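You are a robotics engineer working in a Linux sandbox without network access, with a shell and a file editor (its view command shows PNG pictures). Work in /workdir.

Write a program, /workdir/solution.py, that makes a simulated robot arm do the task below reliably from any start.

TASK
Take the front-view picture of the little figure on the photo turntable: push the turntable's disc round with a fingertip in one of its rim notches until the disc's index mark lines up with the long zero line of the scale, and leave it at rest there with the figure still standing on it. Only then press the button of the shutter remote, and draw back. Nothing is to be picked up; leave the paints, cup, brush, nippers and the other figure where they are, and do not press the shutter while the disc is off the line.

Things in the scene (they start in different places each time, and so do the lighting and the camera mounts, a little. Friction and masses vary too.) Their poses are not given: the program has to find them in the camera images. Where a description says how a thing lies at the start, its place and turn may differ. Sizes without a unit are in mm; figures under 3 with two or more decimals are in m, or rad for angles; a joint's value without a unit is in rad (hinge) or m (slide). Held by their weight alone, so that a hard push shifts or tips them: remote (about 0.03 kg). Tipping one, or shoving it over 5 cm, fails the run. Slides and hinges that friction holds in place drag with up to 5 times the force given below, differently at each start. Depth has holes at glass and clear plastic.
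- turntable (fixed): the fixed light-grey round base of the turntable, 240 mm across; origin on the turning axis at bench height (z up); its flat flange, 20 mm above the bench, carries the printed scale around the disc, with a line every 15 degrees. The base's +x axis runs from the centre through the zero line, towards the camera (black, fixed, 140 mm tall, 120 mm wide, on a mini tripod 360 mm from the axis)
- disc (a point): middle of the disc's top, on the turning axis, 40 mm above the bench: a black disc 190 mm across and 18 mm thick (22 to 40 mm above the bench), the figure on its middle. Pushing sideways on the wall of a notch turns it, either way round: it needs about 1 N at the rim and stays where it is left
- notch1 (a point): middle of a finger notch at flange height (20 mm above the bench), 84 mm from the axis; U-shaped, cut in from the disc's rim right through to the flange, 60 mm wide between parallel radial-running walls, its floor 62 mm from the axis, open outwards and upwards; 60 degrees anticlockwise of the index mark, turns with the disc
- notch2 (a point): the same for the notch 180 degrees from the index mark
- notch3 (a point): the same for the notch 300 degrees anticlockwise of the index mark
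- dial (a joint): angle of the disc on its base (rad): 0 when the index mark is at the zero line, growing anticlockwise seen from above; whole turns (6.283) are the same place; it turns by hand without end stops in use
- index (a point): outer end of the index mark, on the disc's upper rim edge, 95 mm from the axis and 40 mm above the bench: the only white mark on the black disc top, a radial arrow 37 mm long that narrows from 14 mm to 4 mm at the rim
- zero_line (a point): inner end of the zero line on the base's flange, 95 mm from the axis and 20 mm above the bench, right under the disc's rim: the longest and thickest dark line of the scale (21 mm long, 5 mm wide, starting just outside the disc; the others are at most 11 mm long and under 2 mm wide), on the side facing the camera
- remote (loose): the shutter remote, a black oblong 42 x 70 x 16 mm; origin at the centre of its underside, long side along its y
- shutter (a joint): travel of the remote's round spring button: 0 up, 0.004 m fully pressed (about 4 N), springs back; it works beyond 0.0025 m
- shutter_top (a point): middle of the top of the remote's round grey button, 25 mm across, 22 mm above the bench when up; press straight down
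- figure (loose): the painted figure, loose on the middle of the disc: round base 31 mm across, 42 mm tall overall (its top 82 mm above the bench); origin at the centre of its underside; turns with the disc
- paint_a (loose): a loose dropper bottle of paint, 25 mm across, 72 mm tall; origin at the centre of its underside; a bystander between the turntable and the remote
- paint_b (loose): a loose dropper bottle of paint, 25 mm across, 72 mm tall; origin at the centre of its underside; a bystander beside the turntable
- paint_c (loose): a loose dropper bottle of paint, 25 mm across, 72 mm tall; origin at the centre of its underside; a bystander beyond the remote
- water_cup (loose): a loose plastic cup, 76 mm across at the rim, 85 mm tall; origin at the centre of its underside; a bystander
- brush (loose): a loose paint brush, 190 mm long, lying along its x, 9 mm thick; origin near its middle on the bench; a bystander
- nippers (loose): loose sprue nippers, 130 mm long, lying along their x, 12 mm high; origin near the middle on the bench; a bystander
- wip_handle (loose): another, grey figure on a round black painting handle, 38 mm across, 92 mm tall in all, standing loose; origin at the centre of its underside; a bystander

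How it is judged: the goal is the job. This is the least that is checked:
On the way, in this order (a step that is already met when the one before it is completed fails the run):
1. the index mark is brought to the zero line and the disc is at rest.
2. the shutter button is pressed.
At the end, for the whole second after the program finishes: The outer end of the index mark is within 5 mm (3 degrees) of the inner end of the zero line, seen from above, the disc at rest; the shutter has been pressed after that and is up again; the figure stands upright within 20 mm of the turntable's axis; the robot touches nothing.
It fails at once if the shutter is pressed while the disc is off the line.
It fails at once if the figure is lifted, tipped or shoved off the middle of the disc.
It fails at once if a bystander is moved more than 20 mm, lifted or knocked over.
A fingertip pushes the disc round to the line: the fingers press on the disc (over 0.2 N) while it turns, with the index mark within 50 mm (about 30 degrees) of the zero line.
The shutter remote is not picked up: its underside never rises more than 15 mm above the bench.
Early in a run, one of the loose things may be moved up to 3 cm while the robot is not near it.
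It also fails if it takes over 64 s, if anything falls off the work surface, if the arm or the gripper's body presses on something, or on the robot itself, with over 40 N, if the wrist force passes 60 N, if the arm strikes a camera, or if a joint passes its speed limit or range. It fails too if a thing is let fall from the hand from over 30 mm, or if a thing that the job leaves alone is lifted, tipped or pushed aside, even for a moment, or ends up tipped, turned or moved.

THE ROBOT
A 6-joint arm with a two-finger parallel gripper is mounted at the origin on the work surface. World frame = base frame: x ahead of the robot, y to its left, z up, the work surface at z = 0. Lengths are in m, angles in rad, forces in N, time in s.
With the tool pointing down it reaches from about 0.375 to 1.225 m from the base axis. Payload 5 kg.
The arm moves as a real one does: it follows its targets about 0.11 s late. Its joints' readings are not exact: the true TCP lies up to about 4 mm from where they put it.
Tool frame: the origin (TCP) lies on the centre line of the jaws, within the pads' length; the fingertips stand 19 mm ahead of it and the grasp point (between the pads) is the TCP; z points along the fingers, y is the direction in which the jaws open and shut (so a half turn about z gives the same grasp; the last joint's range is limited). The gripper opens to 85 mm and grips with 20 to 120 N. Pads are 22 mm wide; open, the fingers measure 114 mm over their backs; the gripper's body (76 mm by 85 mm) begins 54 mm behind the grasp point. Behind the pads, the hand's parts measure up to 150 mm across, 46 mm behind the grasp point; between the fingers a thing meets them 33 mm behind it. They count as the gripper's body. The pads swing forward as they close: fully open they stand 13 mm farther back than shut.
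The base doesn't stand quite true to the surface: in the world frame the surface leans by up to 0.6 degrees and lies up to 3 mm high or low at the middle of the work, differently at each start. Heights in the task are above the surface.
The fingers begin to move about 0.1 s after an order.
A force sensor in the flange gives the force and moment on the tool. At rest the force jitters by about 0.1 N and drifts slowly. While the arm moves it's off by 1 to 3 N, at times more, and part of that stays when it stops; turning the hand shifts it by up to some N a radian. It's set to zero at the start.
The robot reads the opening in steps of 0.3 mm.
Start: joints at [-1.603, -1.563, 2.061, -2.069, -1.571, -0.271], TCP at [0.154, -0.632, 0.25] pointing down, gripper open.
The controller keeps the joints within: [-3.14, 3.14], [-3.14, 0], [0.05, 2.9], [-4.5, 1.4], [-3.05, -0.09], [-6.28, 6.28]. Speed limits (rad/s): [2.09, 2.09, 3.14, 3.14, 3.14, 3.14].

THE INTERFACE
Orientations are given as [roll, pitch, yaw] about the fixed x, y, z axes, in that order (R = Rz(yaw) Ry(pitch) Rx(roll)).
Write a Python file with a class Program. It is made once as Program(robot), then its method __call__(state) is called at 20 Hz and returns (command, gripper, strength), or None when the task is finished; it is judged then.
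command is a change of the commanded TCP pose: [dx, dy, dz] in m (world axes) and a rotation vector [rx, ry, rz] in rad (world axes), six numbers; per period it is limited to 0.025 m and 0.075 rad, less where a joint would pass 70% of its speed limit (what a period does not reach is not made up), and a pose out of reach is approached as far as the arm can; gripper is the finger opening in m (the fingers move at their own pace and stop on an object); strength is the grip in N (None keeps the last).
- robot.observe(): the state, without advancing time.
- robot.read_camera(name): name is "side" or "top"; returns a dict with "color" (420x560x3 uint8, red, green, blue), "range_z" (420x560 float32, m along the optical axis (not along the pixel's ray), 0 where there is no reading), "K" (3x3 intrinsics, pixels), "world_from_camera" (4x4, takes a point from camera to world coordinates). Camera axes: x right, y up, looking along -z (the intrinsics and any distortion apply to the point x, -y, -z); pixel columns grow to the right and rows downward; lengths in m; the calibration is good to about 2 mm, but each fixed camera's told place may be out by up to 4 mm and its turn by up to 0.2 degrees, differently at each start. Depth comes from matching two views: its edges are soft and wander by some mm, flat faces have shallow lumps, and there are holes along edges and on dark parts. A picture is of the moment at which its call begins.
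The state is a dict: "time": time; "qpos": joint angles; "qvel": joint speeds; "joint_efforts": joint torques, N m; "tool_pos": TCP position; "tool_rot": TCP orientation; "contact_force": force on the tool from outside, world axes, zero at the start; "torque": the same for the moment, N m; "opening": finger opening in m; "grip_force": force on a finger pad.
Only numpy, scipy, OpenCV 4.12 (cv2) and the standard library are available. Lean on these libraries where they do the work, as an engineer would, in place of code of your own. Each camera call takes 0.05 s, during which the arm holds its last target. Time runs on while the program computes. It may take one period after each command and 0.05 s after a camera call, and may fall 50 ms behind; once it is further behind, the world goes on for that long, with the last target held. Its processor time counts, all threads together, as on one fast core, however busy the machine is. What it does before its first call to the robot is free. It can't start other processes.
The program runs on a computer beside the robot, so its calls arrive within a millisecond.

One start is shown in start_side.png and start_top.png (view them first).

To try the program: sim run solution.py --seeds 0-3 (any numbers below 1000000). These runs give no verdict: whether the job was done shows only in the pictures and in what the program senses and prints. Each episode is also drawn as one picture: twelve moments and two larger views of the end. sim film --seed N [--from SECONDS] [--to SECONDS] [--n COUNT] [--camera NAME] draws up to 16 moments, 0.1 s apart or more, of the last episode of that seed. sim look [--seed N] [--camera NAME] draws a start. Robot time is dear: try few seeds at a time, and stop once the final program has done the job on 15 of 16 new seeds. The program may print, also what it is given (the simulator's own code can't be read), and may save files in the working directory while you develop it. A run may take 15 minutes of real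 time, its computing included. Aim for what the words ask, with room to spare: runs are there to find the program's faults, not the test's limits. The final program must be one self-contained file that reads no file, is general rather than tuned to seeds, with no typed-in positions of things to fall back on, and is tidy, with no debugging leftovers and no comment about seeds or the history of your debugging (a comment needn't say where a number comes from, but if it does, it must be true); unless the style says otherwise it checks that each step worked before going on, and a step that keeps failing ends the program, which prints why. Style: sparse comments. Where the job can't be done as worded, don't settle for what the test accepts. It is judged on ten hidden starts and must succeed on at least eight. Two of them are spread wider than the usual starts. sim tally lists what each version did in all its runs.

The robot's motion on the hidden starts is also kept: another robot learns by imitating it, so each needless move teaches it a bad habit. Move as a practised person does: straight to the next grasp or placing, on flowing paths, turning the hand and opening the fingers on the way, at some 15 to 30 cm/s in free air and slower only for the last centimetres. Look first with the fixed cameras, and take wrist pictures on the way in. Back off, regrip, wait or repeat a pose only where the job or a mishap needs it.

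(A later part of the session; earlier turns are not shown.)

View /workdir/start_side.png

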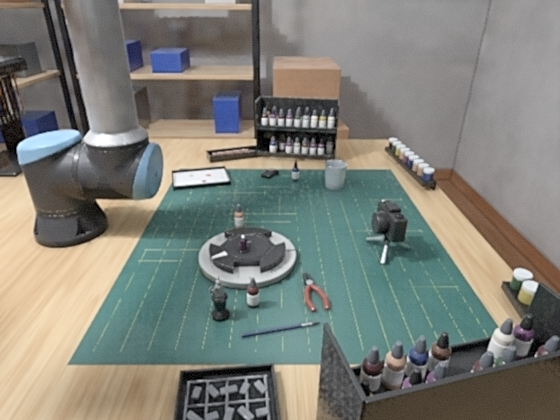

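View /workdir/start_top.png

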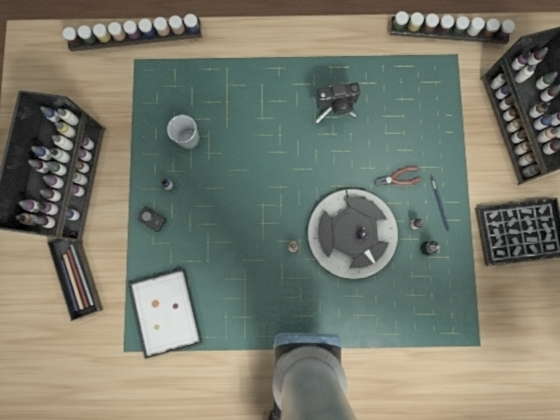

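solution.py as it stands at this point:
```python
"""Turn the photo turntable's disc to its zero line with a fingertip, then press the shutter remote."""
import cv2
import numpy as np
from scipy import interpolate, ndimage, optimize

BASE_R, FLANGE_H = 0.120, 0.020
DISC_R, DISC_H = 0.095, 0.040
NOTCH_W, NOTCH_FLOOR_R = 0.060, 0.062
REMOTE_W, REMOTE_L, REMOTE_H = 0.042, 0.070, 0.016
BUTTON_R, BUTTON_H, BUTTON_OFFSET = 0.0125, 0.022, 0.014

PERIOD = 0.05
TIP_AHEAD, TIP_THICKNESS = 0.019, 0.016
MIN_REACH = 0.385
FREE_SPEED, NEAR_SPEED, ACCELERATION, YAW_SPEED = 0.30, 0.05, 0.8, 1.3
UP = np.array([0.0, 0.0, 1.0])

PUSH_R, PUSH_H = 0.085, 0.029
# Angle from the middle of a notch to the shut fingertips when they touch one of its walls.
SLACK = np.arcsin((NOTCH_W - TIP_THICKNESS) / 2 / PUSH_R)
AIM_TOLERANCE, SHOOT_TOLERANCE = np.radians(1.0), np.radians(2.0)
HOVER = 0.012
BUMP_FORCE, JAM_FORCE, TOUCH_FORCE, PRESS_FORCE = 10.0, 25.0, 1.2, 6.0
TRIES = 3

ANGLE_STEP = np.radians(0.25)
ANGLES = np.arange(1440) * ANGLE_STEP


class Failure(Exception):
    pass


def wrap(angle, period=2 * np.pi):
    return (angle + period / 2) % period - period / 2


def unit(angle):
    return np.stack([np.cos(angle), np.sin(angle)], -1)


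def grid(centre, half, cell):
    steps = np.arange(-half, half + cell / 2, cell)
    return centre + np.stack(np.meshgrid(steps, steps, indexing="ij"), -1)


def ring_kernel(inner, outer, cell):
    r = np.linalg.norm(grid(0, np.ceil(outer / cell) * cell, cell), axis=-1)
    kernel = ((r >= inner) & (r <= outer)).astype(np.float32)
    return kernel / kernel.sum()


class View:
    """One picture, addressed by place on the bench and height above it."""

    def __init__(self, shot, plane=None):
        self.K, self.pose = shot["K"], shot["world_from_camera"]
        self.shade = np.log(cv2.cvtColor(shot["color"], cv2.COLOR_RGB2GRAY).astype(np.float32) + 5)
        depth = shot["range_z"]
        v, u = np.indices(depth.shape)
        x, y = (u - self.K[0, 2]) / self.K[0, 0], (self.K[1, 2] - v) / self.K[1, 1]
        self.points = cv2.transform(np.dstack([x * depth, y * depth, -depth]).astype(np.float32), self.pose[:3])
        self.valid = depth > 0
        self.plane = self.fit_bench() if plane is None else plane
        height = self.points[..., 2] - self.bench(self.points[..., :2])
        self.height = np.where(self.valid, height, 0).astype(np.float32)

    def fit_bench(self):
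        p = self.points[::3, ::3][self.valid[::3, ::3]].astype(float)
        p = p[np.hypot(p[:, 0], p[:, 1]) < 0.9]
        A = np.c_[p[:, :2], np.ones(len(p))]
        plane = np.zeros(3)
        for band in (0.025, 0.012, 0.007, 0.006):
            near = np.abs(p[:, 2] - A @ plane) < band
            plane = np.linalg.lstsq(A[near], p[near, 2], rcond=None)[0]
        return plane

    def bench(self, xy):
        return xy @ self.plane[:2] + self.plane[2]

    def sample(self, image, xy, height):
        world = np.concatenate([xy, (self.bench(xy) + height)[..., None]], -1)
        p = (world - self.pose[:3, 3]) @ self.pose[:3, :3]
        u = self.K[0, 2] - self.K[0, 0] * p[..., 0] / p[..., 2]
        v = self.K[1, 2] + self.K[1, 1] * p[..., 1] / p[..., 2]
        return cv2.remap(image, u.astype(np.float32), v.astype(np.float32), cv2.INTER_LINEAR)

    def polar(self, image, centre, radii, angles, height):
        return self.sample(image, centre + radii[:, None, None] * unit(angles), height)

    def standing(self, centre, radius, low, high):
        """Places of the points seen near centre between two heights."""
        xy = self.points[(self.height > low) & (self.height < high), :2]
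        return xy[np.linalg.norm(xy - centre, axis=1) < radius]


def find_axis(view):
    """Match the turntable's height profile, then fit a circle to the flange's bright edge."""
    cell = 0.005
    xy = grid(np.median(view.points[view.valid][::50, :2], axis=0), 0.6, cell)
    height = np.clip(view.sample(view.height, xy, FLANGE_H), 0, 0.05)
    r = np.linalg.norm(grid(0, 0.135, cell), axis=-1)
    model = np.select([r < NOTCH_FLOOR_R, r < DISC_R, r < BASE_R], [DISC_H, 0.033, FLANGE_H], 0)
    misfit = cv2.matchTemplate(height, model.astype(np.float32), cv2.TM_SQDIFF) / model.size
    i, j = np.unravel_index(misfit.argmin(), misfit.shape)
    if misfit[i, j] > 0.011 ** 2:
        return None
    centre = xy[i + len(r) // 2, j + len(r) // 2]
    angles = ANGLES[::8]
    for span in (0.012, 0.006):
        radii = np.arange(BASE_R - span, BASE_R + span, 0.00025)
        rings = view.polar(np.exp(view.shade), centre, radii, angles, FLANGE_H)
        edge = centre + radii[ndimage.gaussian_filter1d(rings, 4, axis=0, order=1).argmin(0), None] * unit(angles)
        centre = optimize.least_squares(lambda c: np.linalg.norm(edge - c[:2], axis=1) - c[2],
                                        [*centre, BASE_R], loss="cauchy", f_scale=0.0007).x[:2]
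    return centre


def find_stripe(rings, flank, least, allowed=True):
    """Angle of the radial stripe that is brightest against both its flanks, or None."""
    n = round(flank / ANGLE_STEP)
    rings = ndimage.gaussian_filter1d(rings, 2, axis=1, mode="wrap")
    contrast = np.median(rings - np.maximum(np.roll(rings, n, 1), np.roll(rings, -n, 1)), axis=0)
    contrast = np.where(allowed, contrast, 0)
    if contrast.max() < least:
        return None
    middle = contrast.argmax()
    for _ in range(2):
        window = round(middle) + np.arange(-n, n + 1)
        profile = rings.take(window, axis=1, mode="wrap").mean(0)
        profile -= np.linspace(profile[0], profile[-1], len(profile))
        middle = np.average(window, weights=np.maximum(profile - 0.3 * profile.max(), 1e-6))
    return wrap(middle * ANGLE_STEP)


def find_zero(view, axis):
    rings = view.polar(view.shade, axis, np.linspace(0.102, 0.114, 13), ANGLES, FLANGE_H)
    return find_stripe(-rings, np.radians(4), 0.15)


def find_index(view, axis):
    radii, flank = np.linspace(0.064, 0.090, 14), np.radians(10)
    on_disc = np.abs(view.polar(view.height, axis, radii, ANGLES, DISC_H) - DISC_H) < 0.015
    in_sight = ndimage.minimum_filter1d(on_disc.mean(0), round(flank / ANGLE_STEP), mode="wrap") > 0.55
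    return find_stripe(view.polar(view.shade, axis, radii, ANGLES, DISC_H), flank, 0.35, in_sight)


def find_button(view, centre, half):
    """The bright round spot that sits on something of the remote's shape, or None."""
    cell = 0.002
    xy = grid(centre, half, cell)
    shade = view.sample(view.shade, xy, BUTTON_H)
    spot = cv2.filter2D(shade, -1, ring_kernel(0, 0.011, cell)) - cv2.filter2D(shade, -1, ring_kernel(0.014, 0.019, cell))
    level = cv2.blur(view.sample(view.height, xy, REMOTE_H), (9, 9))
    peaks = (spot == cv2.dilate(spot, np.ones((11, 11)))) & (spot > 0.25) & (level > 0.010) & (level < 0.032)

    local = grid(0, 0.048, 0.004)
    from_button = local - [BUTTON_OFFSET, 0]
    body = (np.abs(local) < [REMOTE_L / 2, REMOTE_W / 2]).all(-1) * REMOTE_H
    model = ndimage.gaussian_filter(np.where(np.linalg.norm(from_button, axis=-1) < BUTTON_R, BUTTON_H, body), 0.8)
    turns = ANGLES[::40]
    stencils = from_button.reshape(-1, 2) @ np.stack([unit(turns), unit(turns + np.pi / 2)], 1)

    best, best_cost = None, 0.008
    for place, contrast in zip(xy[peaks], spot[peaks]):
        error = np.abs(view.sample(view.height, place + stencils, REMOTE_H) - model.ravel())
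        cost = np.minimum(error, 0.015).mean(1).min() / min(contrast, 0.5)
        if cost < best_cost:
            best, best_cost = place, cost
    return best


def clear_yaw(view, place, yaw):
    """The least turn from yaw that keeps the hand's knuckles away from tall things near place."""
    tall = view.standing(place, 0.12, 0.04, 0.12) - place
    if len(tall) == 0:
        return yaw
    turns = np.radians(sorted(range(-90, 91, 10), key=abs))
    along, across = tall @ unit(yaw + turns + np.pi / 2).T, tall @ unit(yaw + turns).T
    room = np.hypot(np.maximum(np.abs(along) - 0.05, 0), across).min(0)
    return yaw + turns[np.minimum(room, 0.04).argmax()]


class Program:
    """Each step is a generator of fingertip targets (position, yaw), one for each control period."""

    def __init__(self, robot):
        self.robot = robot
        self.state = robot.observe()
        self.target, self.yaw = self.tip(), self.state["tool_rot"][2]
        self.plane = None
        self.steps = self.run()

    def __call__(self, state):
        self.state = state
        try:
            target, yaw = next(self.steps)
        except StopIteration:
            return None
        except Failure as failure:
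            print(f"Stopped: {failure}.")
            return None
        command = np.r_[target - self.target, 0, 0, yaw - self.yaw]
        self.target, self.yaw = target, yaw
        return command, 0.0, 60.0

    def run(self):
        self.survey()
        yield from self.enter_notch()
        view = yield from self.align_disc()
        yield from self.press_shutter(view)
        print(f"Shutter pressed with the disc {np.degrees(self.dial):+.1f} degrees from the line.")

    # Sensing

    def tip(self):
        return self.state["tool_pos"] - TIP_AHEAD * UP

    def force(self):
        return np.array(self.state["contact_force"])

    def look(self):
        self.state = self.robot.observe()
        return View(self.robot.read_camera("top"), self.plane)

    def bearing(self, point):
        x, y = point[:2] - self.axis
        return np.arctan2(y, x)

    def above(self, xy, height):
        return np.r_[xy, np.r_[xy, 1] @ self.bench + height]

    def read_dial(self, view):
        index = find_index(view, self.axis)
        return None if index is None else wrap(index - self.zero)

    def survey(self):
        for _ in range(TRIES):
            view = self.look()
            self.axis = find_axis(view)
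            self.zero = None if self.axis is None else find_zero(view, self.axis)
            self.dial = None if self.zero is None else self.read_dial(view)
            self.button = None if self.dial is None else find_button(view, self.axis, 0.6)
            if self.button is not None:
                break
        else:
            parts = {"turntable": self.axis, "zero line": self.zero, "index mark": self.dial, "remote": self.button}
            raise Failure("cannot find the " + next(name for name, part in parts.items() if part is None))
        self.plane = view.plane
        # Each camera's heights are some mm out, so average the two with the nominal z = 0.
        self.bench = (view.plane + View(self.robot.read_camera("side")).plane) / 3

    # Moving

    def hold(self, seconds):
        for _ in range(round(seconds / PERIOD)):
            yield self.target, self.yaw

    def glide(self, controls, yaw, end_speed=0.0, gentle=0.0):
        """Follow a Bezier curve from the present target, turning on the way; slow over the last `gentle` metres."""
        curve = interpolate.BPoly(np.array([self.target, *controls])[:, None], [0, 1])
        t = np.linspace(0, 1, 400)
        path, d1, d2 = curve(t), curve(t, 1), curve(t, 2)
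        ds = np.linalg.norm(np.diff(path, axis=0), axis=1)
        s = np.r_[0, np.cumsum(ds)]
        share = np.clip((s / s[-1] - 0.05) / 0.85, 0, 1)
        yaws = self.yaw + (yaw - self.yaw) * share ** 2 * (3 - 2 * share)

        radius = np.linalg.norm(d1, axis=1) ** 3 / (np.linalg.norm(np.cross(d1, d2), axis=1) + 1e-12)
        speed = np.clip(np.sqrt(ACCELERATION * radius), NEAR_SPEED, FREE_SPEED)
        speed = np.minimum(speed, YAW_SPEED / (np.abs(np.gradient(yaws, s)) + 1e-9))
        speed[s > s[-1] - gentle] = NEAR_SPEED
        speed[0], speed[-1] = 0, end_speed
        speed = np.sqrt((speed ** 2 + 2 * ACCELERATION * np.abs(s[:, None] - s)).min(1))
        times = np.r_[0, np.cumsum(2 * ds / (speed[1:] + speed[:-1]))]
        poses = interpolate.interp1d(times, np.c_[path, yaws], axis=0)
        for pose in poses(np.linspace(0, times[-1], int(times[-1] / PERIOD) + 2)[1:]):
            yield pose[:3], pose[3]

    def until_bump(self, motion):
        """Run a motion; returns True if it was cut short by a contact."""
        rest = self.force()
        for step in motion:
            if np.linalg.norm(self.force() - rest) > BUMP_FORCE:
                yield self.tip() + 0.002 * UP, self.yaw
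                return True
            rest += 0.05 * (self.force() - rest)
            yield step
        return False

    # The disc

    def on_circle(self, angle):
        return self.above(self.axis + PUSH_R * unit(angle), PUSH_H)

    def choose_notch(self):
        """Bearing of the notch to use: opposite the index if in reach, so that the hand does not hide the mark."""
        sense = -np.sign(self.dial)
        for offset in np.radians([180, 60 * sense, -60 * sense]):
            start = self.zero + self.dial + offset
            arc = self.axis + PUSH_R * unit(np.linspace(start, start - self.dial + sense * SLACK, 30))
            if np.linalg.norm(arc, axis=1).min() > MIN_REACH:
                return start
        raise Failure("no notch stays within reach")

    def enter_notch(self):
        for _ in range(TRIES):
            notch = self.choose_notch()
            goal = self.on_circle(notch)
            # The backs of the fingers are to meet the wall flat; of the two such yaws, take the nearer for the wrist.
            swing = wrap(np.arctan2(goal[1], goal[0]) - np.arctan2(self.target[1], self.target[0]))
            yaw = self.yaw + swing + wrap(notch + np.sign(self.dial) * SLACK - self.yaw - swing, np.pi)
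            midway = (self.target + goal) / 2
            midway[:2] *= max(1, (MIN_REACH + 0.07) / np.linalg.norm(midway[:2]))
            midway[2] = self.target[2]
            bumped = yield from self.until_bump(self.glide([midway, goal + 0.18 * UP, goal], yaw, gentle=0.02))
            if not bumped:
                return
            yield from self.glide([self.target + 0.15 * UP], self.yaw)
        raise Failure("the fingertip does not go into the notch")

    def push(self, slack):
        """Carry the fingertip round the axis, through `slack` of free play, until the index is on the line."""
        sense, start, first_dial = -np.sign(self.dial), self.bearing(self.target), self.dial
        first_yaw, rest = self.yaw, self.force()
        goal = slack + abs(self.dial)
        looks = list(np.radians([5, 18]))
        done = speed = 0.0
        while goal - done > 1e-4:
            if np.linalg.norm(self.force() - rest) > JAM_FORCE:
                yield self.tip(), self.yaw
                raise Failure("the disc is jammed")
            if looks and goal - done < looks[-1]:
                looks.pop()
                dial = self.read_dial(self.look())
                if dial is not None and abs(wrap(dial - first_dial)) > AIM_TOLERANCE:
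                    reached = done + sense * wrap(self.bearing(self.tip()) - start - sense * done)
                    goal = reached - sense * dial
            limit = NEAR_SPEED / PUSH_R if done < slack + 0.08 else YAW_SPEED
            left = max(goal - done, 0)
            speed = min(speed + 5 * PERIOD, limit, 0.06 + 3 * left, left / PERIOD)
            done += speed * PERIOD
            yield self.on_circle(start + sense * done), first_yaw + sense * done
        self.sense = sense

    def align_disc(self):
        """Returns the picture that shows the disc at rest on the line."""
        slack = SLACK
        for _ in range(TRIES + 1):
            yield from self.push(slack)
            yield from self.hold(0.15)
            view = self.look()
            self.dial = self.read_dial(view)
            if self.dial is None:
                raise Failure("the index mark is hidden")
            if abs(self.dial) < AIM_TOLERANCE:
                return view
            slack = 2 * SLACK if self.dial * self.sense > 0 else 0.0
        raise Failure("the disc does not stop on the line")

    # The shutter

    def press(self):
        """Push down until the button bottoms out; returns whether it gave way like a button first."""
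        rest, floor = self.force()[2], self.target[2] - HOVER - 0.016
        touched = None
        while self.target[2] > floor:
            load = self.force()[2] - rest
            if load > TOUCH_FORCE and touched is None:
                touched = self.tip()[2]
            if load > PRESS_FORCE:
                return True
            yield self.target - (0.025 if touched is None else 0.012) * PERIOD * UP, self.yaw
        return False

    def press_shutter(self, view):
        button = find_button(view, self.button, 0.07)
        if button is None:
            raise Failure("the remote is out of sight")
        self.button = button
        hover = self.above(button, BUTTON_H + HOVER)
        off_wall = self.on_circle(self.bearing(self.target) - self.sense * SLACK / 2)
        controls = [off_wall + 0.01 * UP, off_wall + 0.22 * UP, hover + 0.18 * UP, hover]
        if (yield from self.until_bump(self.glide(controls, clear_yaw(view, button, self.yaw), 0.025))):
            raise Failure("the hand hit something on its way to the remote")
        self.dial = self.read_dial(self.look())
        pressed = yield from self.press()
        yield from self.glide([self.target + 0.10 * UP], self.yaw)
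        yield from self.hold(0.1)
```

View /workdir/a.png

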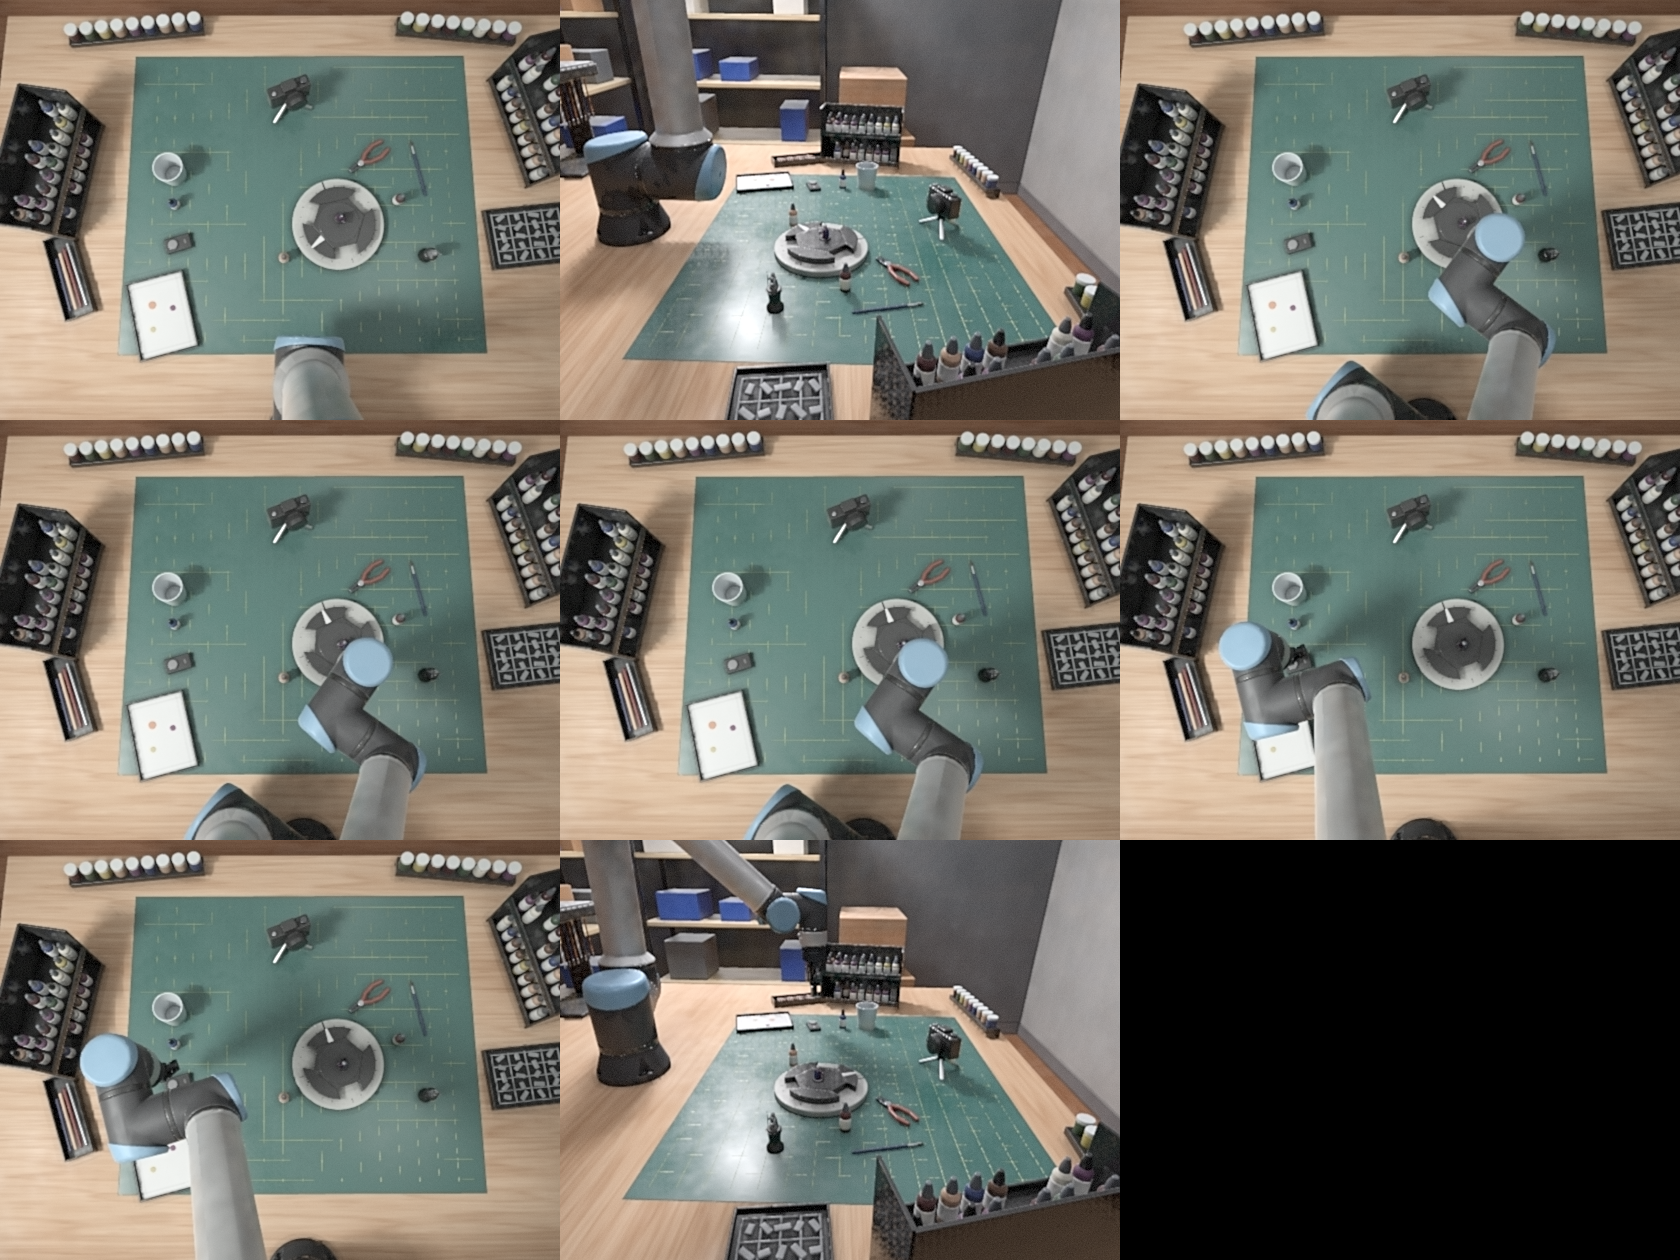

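```bash
cd /workdir; python3 - <<'E'
s=open('solution.py').read()
s=s.replace("TIP_AHEAD, TIP_THICKNESS = 0.019, 0.016","TIP_AHEAD, TIP_THICKNESS = 0.019, 0.019")
s=s.replace("MIN_REACH = 0.385","MIN_REACH = 0.378")
s=s.replace("""HOVER = 0.012
BUMP_FORCE, JAM_FORCE, TOUCH_FORCE, PRESS_FORCE = 10.0, 25.0, 1.2, 6.0
""","""HOVER, PRESS_SPEED, CREEP_SPEED = 0.013, 0.02, 0.007
BUMP_FORCE, JAM_FORCE, TOUCH_FORCE, PRESS_FORCE = 12.0, 20.0, 1.1, 7.0
""")
s=s.replace("""def clear_yaw(""",'''def figure_on_middle(view, axis):
    return view.sample(view.height, grid(axis, 0.03, 0.002), DISC_H + 0.025).max() > DISC_H + 0.015


def clear_yaw(''')
s=s.replace('''
    def standing(self, centre, radius, low, high):
        """Places of the points seen near centre between two heights."""
        xy = self.points[(self.height > low) & (self.height < high), :2]
        return xy[np.linalg.norm(xy - centre, axis=1) < radius]
''','')
s=s.replace("""    tall = view.standing(place, 0.12, 0.04, 0.12) - place
""","""    tall = view.points[(view.height > 0.04) & (view.height < 0.12), :2] - place
    tall = tall[np.linalg.norm(tall, axis=1) < 0.12]
""")
a=s.index("    def run(self):");b=s.index("    # Sensing")
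s=s[:a]+'''    def run(self):
        self.survey()
        for _ in range(TRIES):
            yield from self.enter_notch()
            view = yield from self.align_disc()
            yield from self.go_to_button(view, self.leave_notch())
            if self.ready_to_shoot():
                break
        else:
            yield from self.draw_back()
            raise Failure("the disc does not stay on the line")
        yield from self.press_shutter()
        print(f"Shutter pressed with the disc {np.degrees(self.dial):+.1f} degrees from the line.")

'''+s[b:]
s=s.replace('''    def force(self):
        return np.array(self.state["contact_force"])

''','')
a=s.index("    def until_bump")
s=s[:a]+'''    def guarded(self, motion, limit):
        """Run a motion; returns False if a sudden force cut it short. The sensor's slow bias is tracked out."""
        bias = self.state["contact_force"]
        for step in motion:
            jolt = self.state["contact_force"] - bias
            if np.linalg.norm(jolt) > limit:
                yield self.tip(), self.yaw
                return False
            bias = bias + 0.25 * jolt
            yield step
        return True

    def draw_back(self):
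        yield from self.glide([self.target + 0.11 * UP], self.yaw)
        yield from self.hold(0.1)

    # The disc

    def on_circle(self, angle):
        return self.above(self.axis + PUSH_R * unit(angle), PUSH_H)

    def choose_notch(self):
        """Bearing of the notch to use: opposite the index if in reach, so that the arm does not hide the mark."""
        for offset in np.radians([180, 300, 60]):
            start = self.zero + self.dial + offset
            arc = self.axis + PUSH_R * unit(np.linspace(start, start - self.dial - np.sign(self.dial) * SLACK, 30))
            if np.linalg.norm(arc, axis=1).min() > MIN_REACH:
                return start
        raise Failure("no notch stays within reach")

    def enter_notch(self):
        for _ in range(TRIES):
            notch = self.choose_notch()
            goal = self.on_circle(notch)
            # The backs of the fingers face the walls; of the two such yaws, take the nearer for the wrist.
            swing = wrap(np.arctan2(goal[1], goal[0]) - np.arctan2(self.target[1], self.target[0]))
            yaw = self.yaw + swing + wrap(notch - self.yaw - swing, np.pi)
            aloft = np.r_[self.target[:2], max(self.target[2], 0.22)]
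            midway = np.r_[(aloft[:2] + goal[:2]) / 2, aloft[2]]
            midway[:2] *= max(1, (MIN_REACH + 0.07) / np.linalg.norm(midway[:2]))
            flight = self.glide([aloft, midway, goal + 0.14 * UP, goal], yaw, gentle=0.02)
            if (yield from self.guarded(flight, BUMP_FORCE)):
                return
            yield from self.draw_back()
            self.update_dial(self.look())
        raise Failure("the fingertip does not go into the notch")

    def push(self, slack):
        """Carry the fingertip round the axis, through `slack` of free play, until the index is on the line."""
        self.sense = sense = -np.sign(self.dial)
        start, first_yaw, first_dial = self.bearing(self.target), self.yaw, self.dial
        goal = slack + abs(self.dial)
        looks = list(np.radians([5, 18]))
        done = speed = 0.0
        while goal - done > 1e-4:
            if looks and goal - done < looks[-1]:
                looks.pop()
                if self.update_dial(self.look()) and abs(wrap(self.dial - first_dial)) > AIM_TOLERANCE:
                    lag = sense * wrap(start + sense * done - self.bearing(self.tip()))
                    goal = done - lag - sense * self.dial
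            limit = NEAR_SPEED / PUSH_R if done < slack + 0.08 else YAW_SPEED
            left = max(goal - done, 0)
            speed = min(speed + 5 * PERIOD, limit, 0.08 + 3 * left, left / PERIOD)
            done += speed * PERIOD
            yield self.on_circle(start + sense * done), first_yaw + sense * max(done - slack, 0)

    def align_disc(self):
        """Returns the picture taken with the disc at rest."""
        slack = SLACK
        for _ in range(TRIES + 1):
            if not (yield from self.guarded(self.push(slack), JAM_FORCE)):
                yield from self.draw_back()
                raise Failure("the disc is jammed")
            yield from self.hold(0.15)
            view = self.look()
            if not self.update_dial(view) or abs(self.dial) < AIM_TOLERANCE:
                break
            slack = 2 * SLACK if self.dial * self.sense > 0 else 0.0
        return view

    def leave_notch(self):
        """Control points that take the fingertip off the wall and up."""
        free = self.on_circle(self.bearing(self.target) - self.sense * SLACK * 0.7)
        return [free + 0.005 * UP, free + 0.22 * UP]

    # The shutter

    def go_to_button(self, view, lead_in):
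        # The remote is loose, so its latest sighting counts.
        button = find_button(view, self.button, 0.07)
        if button is not None:
            self.button = button
        hover = self.above(self.button, BUTTON_H + HOVER)
        flight = self.glide([*lead_in, hover + 0.18 * UP, hover], clear_yaw(view, self.button, self.yaw), PRESS_SPEED)
        if not (yield from self.guarded(flight, BUMP_FORCE)):
            yield from self.draw_back()
            raise Failure("the hand hit something on its way to the remote")

    def ready_to_shoot(self):
        view = self.look()
        if not figure_on_middle(view, self.axis):
            raise Failure("the figure is no longer on the middle of the disc")
        self.update_dial(view)
        return abs(self.dial) < SHOOT_TOLERANCE

    def press(self):
        """Push down to a hard stop; returns whether the button's springy travel came before it."""
        floor = self.target[2] - HOVER - 0.016
        forces, free_height = [], self.tip()[2]
        while self.target[2] > floor:
            forces.append(self.state["contact_force"][2])
            # The first reading still holds the arm's braking, so the next few set the zero.
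            load = forces[-1] - np.median(forces[1:7] or forces)
            if load > PRESS_FORCE:
                travel = free_height - self.tip()[2]
                yield self.tip(), self.yaw
                return travel > 0.002
            if load < TOUCH_FORCE:
                free_height = self.tip()[2]
            yield self.target - (PRESS_SPEED if load < TOUCH_FORCE else CREEP_SPEED) * PERIOD * UP, self.yaw
        return False

    def press_shutter(self):
        for tries_left in reversed(range(TRIES)):
            pressed = yield from self.press()
            yield from self.draw_back()
            if pressed:
                return
            if tries_left:
                # Over the turntable the arm leaves the remote in sight.
                yield from self.glide([self.above(self.axis, 0.18)], self.yaw)
                yield from self.go_to_button(self.look(), [])
                if not self.ready_to_shoot():
                    raise Failure("the disc has left the line")
        raise Failure("the shutter button does not give way")
'''
s=s.replace('''    def read_dial(self, view):
        index = find_index(view, self.axis)
        return None if index is None else wrap(index - self.zero)
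''','''    def update_dial(self, view):
        """Read the disc's angle from the zero line; returns False if the index mark is hidden."""
        index = find_index(view, self.axis)
        if index is not None:
            self.dial = wrap(index - self.zero)
        return index is not None
''')
a=s.index("    def survey");b=s.index("        self.plane = view.plane")
s=s[:a]+'''    def locate(self, view):
        """Returns the name of the first thing that is not found, if any."""
        self.axis = find_axis(view)
        if self.axis is None:
            return "turntable"
        self.zero = find_zero(view, self.axis)
        if self.zero is None:
            return "zero line"
        if not self.update_dial(view):
            return "index mark"
        self.button = find_button(view, self.axis, 0.6)
        return "remote" if self.button is None else None

    def survey(self):
        for _ in range(TRIES):
            view = self.look()
            missing = self.locate(view)
            if not missing:
                break
        else:
            raise Failure(f"cannot find the {missing}")
'''+s[b:]
s=s.replace("""        self.plane = None
        self.steps""","""        self.plane = self.bench = self.axis = self.zero = self.dial = self.sense = self.button = None
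        self.steps""")
open('solution.py','w').write(s)

t=open('dev_tail.py').read()
a=t.index("    def read_dial");b=t.index("    def survey")
t=t[:a]+'''    def update_dial(s, view):
        ok=super().update_dial(view)
        s.dl=getattr(s,'dl','')+(' %.1fs:%.2f'%(s.state['time'],np.degrees(s.dial)) if ok else ' hidden')
        return ok
    def press(s):
        r=yield from super().press(); print('press',r,'h %.1f'%(1e3*(s.tip()-s.above(s.button,0))[2])); return r
'''+t[b:]
t=t.replace("print(fn,","print(s.dl); print(fn,")
open('dev_tail.py','w').write(t)
E
cat solution.py dev_tail.py > dev.py; sim run dev.py --seeds 2-7
```

```text
seed 2: ran (11.97 s, 0.12 s of it while the program computed)
  peaks (forces smoothed over 0.04 s; joint_speed as a share of its limit): {'wrist_N': 12.7, 'joint_speed': 0.46}
  printed:
    axis [0.564 0.023] zero 16.2 button [0.496 0.331]
    press True h 17.0
    Shutter pressed with the disc -0.5 degrees from the line.
     0.0s:106.86 5.4s:24.55 5.8s:6.16 6.4s:-0.41 8.4s:-0.51
    data/r_564_23.pkl button moved [0. 0.]
seed 3: ran (12.37 s, 0.12 s of it while the program computed)
  peaks (forces smoothed over 0.04 s; joint_speed as a share of its limit): {'wrist_N': 12.42, 'joint_speed': 0.47}
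  printed:
    axis [0.61 0.01] zero 5.7 button [0.52  0.356]
    press True h 18.8
    Shutter pressed with the disc -0.2 degrees from the line.
     0.0s:127.65 5.8s:26.16 6.2s:7.58 6.8s:-0.13 8.9s:-0.16
    data/r_610_10.pkl button moved [0. 0.]
seed 4: ran (12.25 s, 0.1 s of it while the program computed)
  peaks (forces smoothed over 0.04 s; joint_speed as a share of its limit): {'wrist_N': 10.64, 'joint_speed': 0.5}
  printed:
    axis [ 0.507 -0.037] zero -19.3 button [0.485 0.373]
    press True h 19.0
    Shutter pressed with the disc -0.1 degrees from the line.
     0.0s:-126.27 5.7s:-17.82 6.0s:-7.33 6.6s:-0.10 8.8s:-0.12
    data/r_507_-37.pkl button moved [0. 0.]
seed 5: ran (8.77 s, 0.12 s of it while the program computed)
  peaks (forces smoothed over 0.04 s; joint_speed as a share of its limit): {'wrist_N': 52.56, 'joint_speed': 0.49}
  printed:
    axis [ 0.515 -0.015] zero -15.8 button [0.497 0.245]
    Stopped: the hand hit something on its way to the remote.
     0.0s:117.83 5.3s:24.67 5.7s:7.21 6.3s:-0.21
    data/r_515_-15.pkl button moved [0. 0.]
seed 6: ran (11.05 s, 0.05 s of it while the program computed)
  peaks (forces smoothed over 0.04 s; joint_speed as a share of its limit): {'wrist_N': 12.44, 'joint_speed': 0.49}
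  printed:
    axis [0.539 0.05 ] zero -10.8 button [0.473 0.358]
    press True h 17.7
    Shutter pressed with the disc +0.1 degrees from the line.
     0.0s:62.03 4.7s:22.71 5.0s:8.00 5.7s:0.17 7.6s:0.14
    data/r_539_50.pkl button moved [0. 0.]
seed 7: ran (11.21 s, 0.06 s of it while the program computed)
  peaks (forces smoothed over 0.04 s; joint_speed as a share of its limit): {'wrist_N': 12.69, 'joint_speed': 0.45}
  printed:
    axis [ 0.55 -0.01] zero 18.6 button [0.51  0.314]
    press True h 18.4
    Shutter pressed with the disc +0.1 degrees from the line.
     0.0s:75.92 4.7s:24.97 5.1s:7.62 5.7s:0.18 7.8s:0.07
    data/r_550_-10.pkl button moved [0. 0.]
seed 2 drawn, picture: /workdir/pics/film_16_2.png
seed 3 drawn, picture: /workdir/pics/film_16_3.png
seed 4 drawn, picture: /workdir/pics/film_16_4.png
seed 5 drawn, picture: /workdir/pics/film_16_5.png
seed 6 drawn, picture: /workdir/pics/film_16_6.png
seed 7 drawn, picture: /workdir/pics/film_16_7.png
6 run
```

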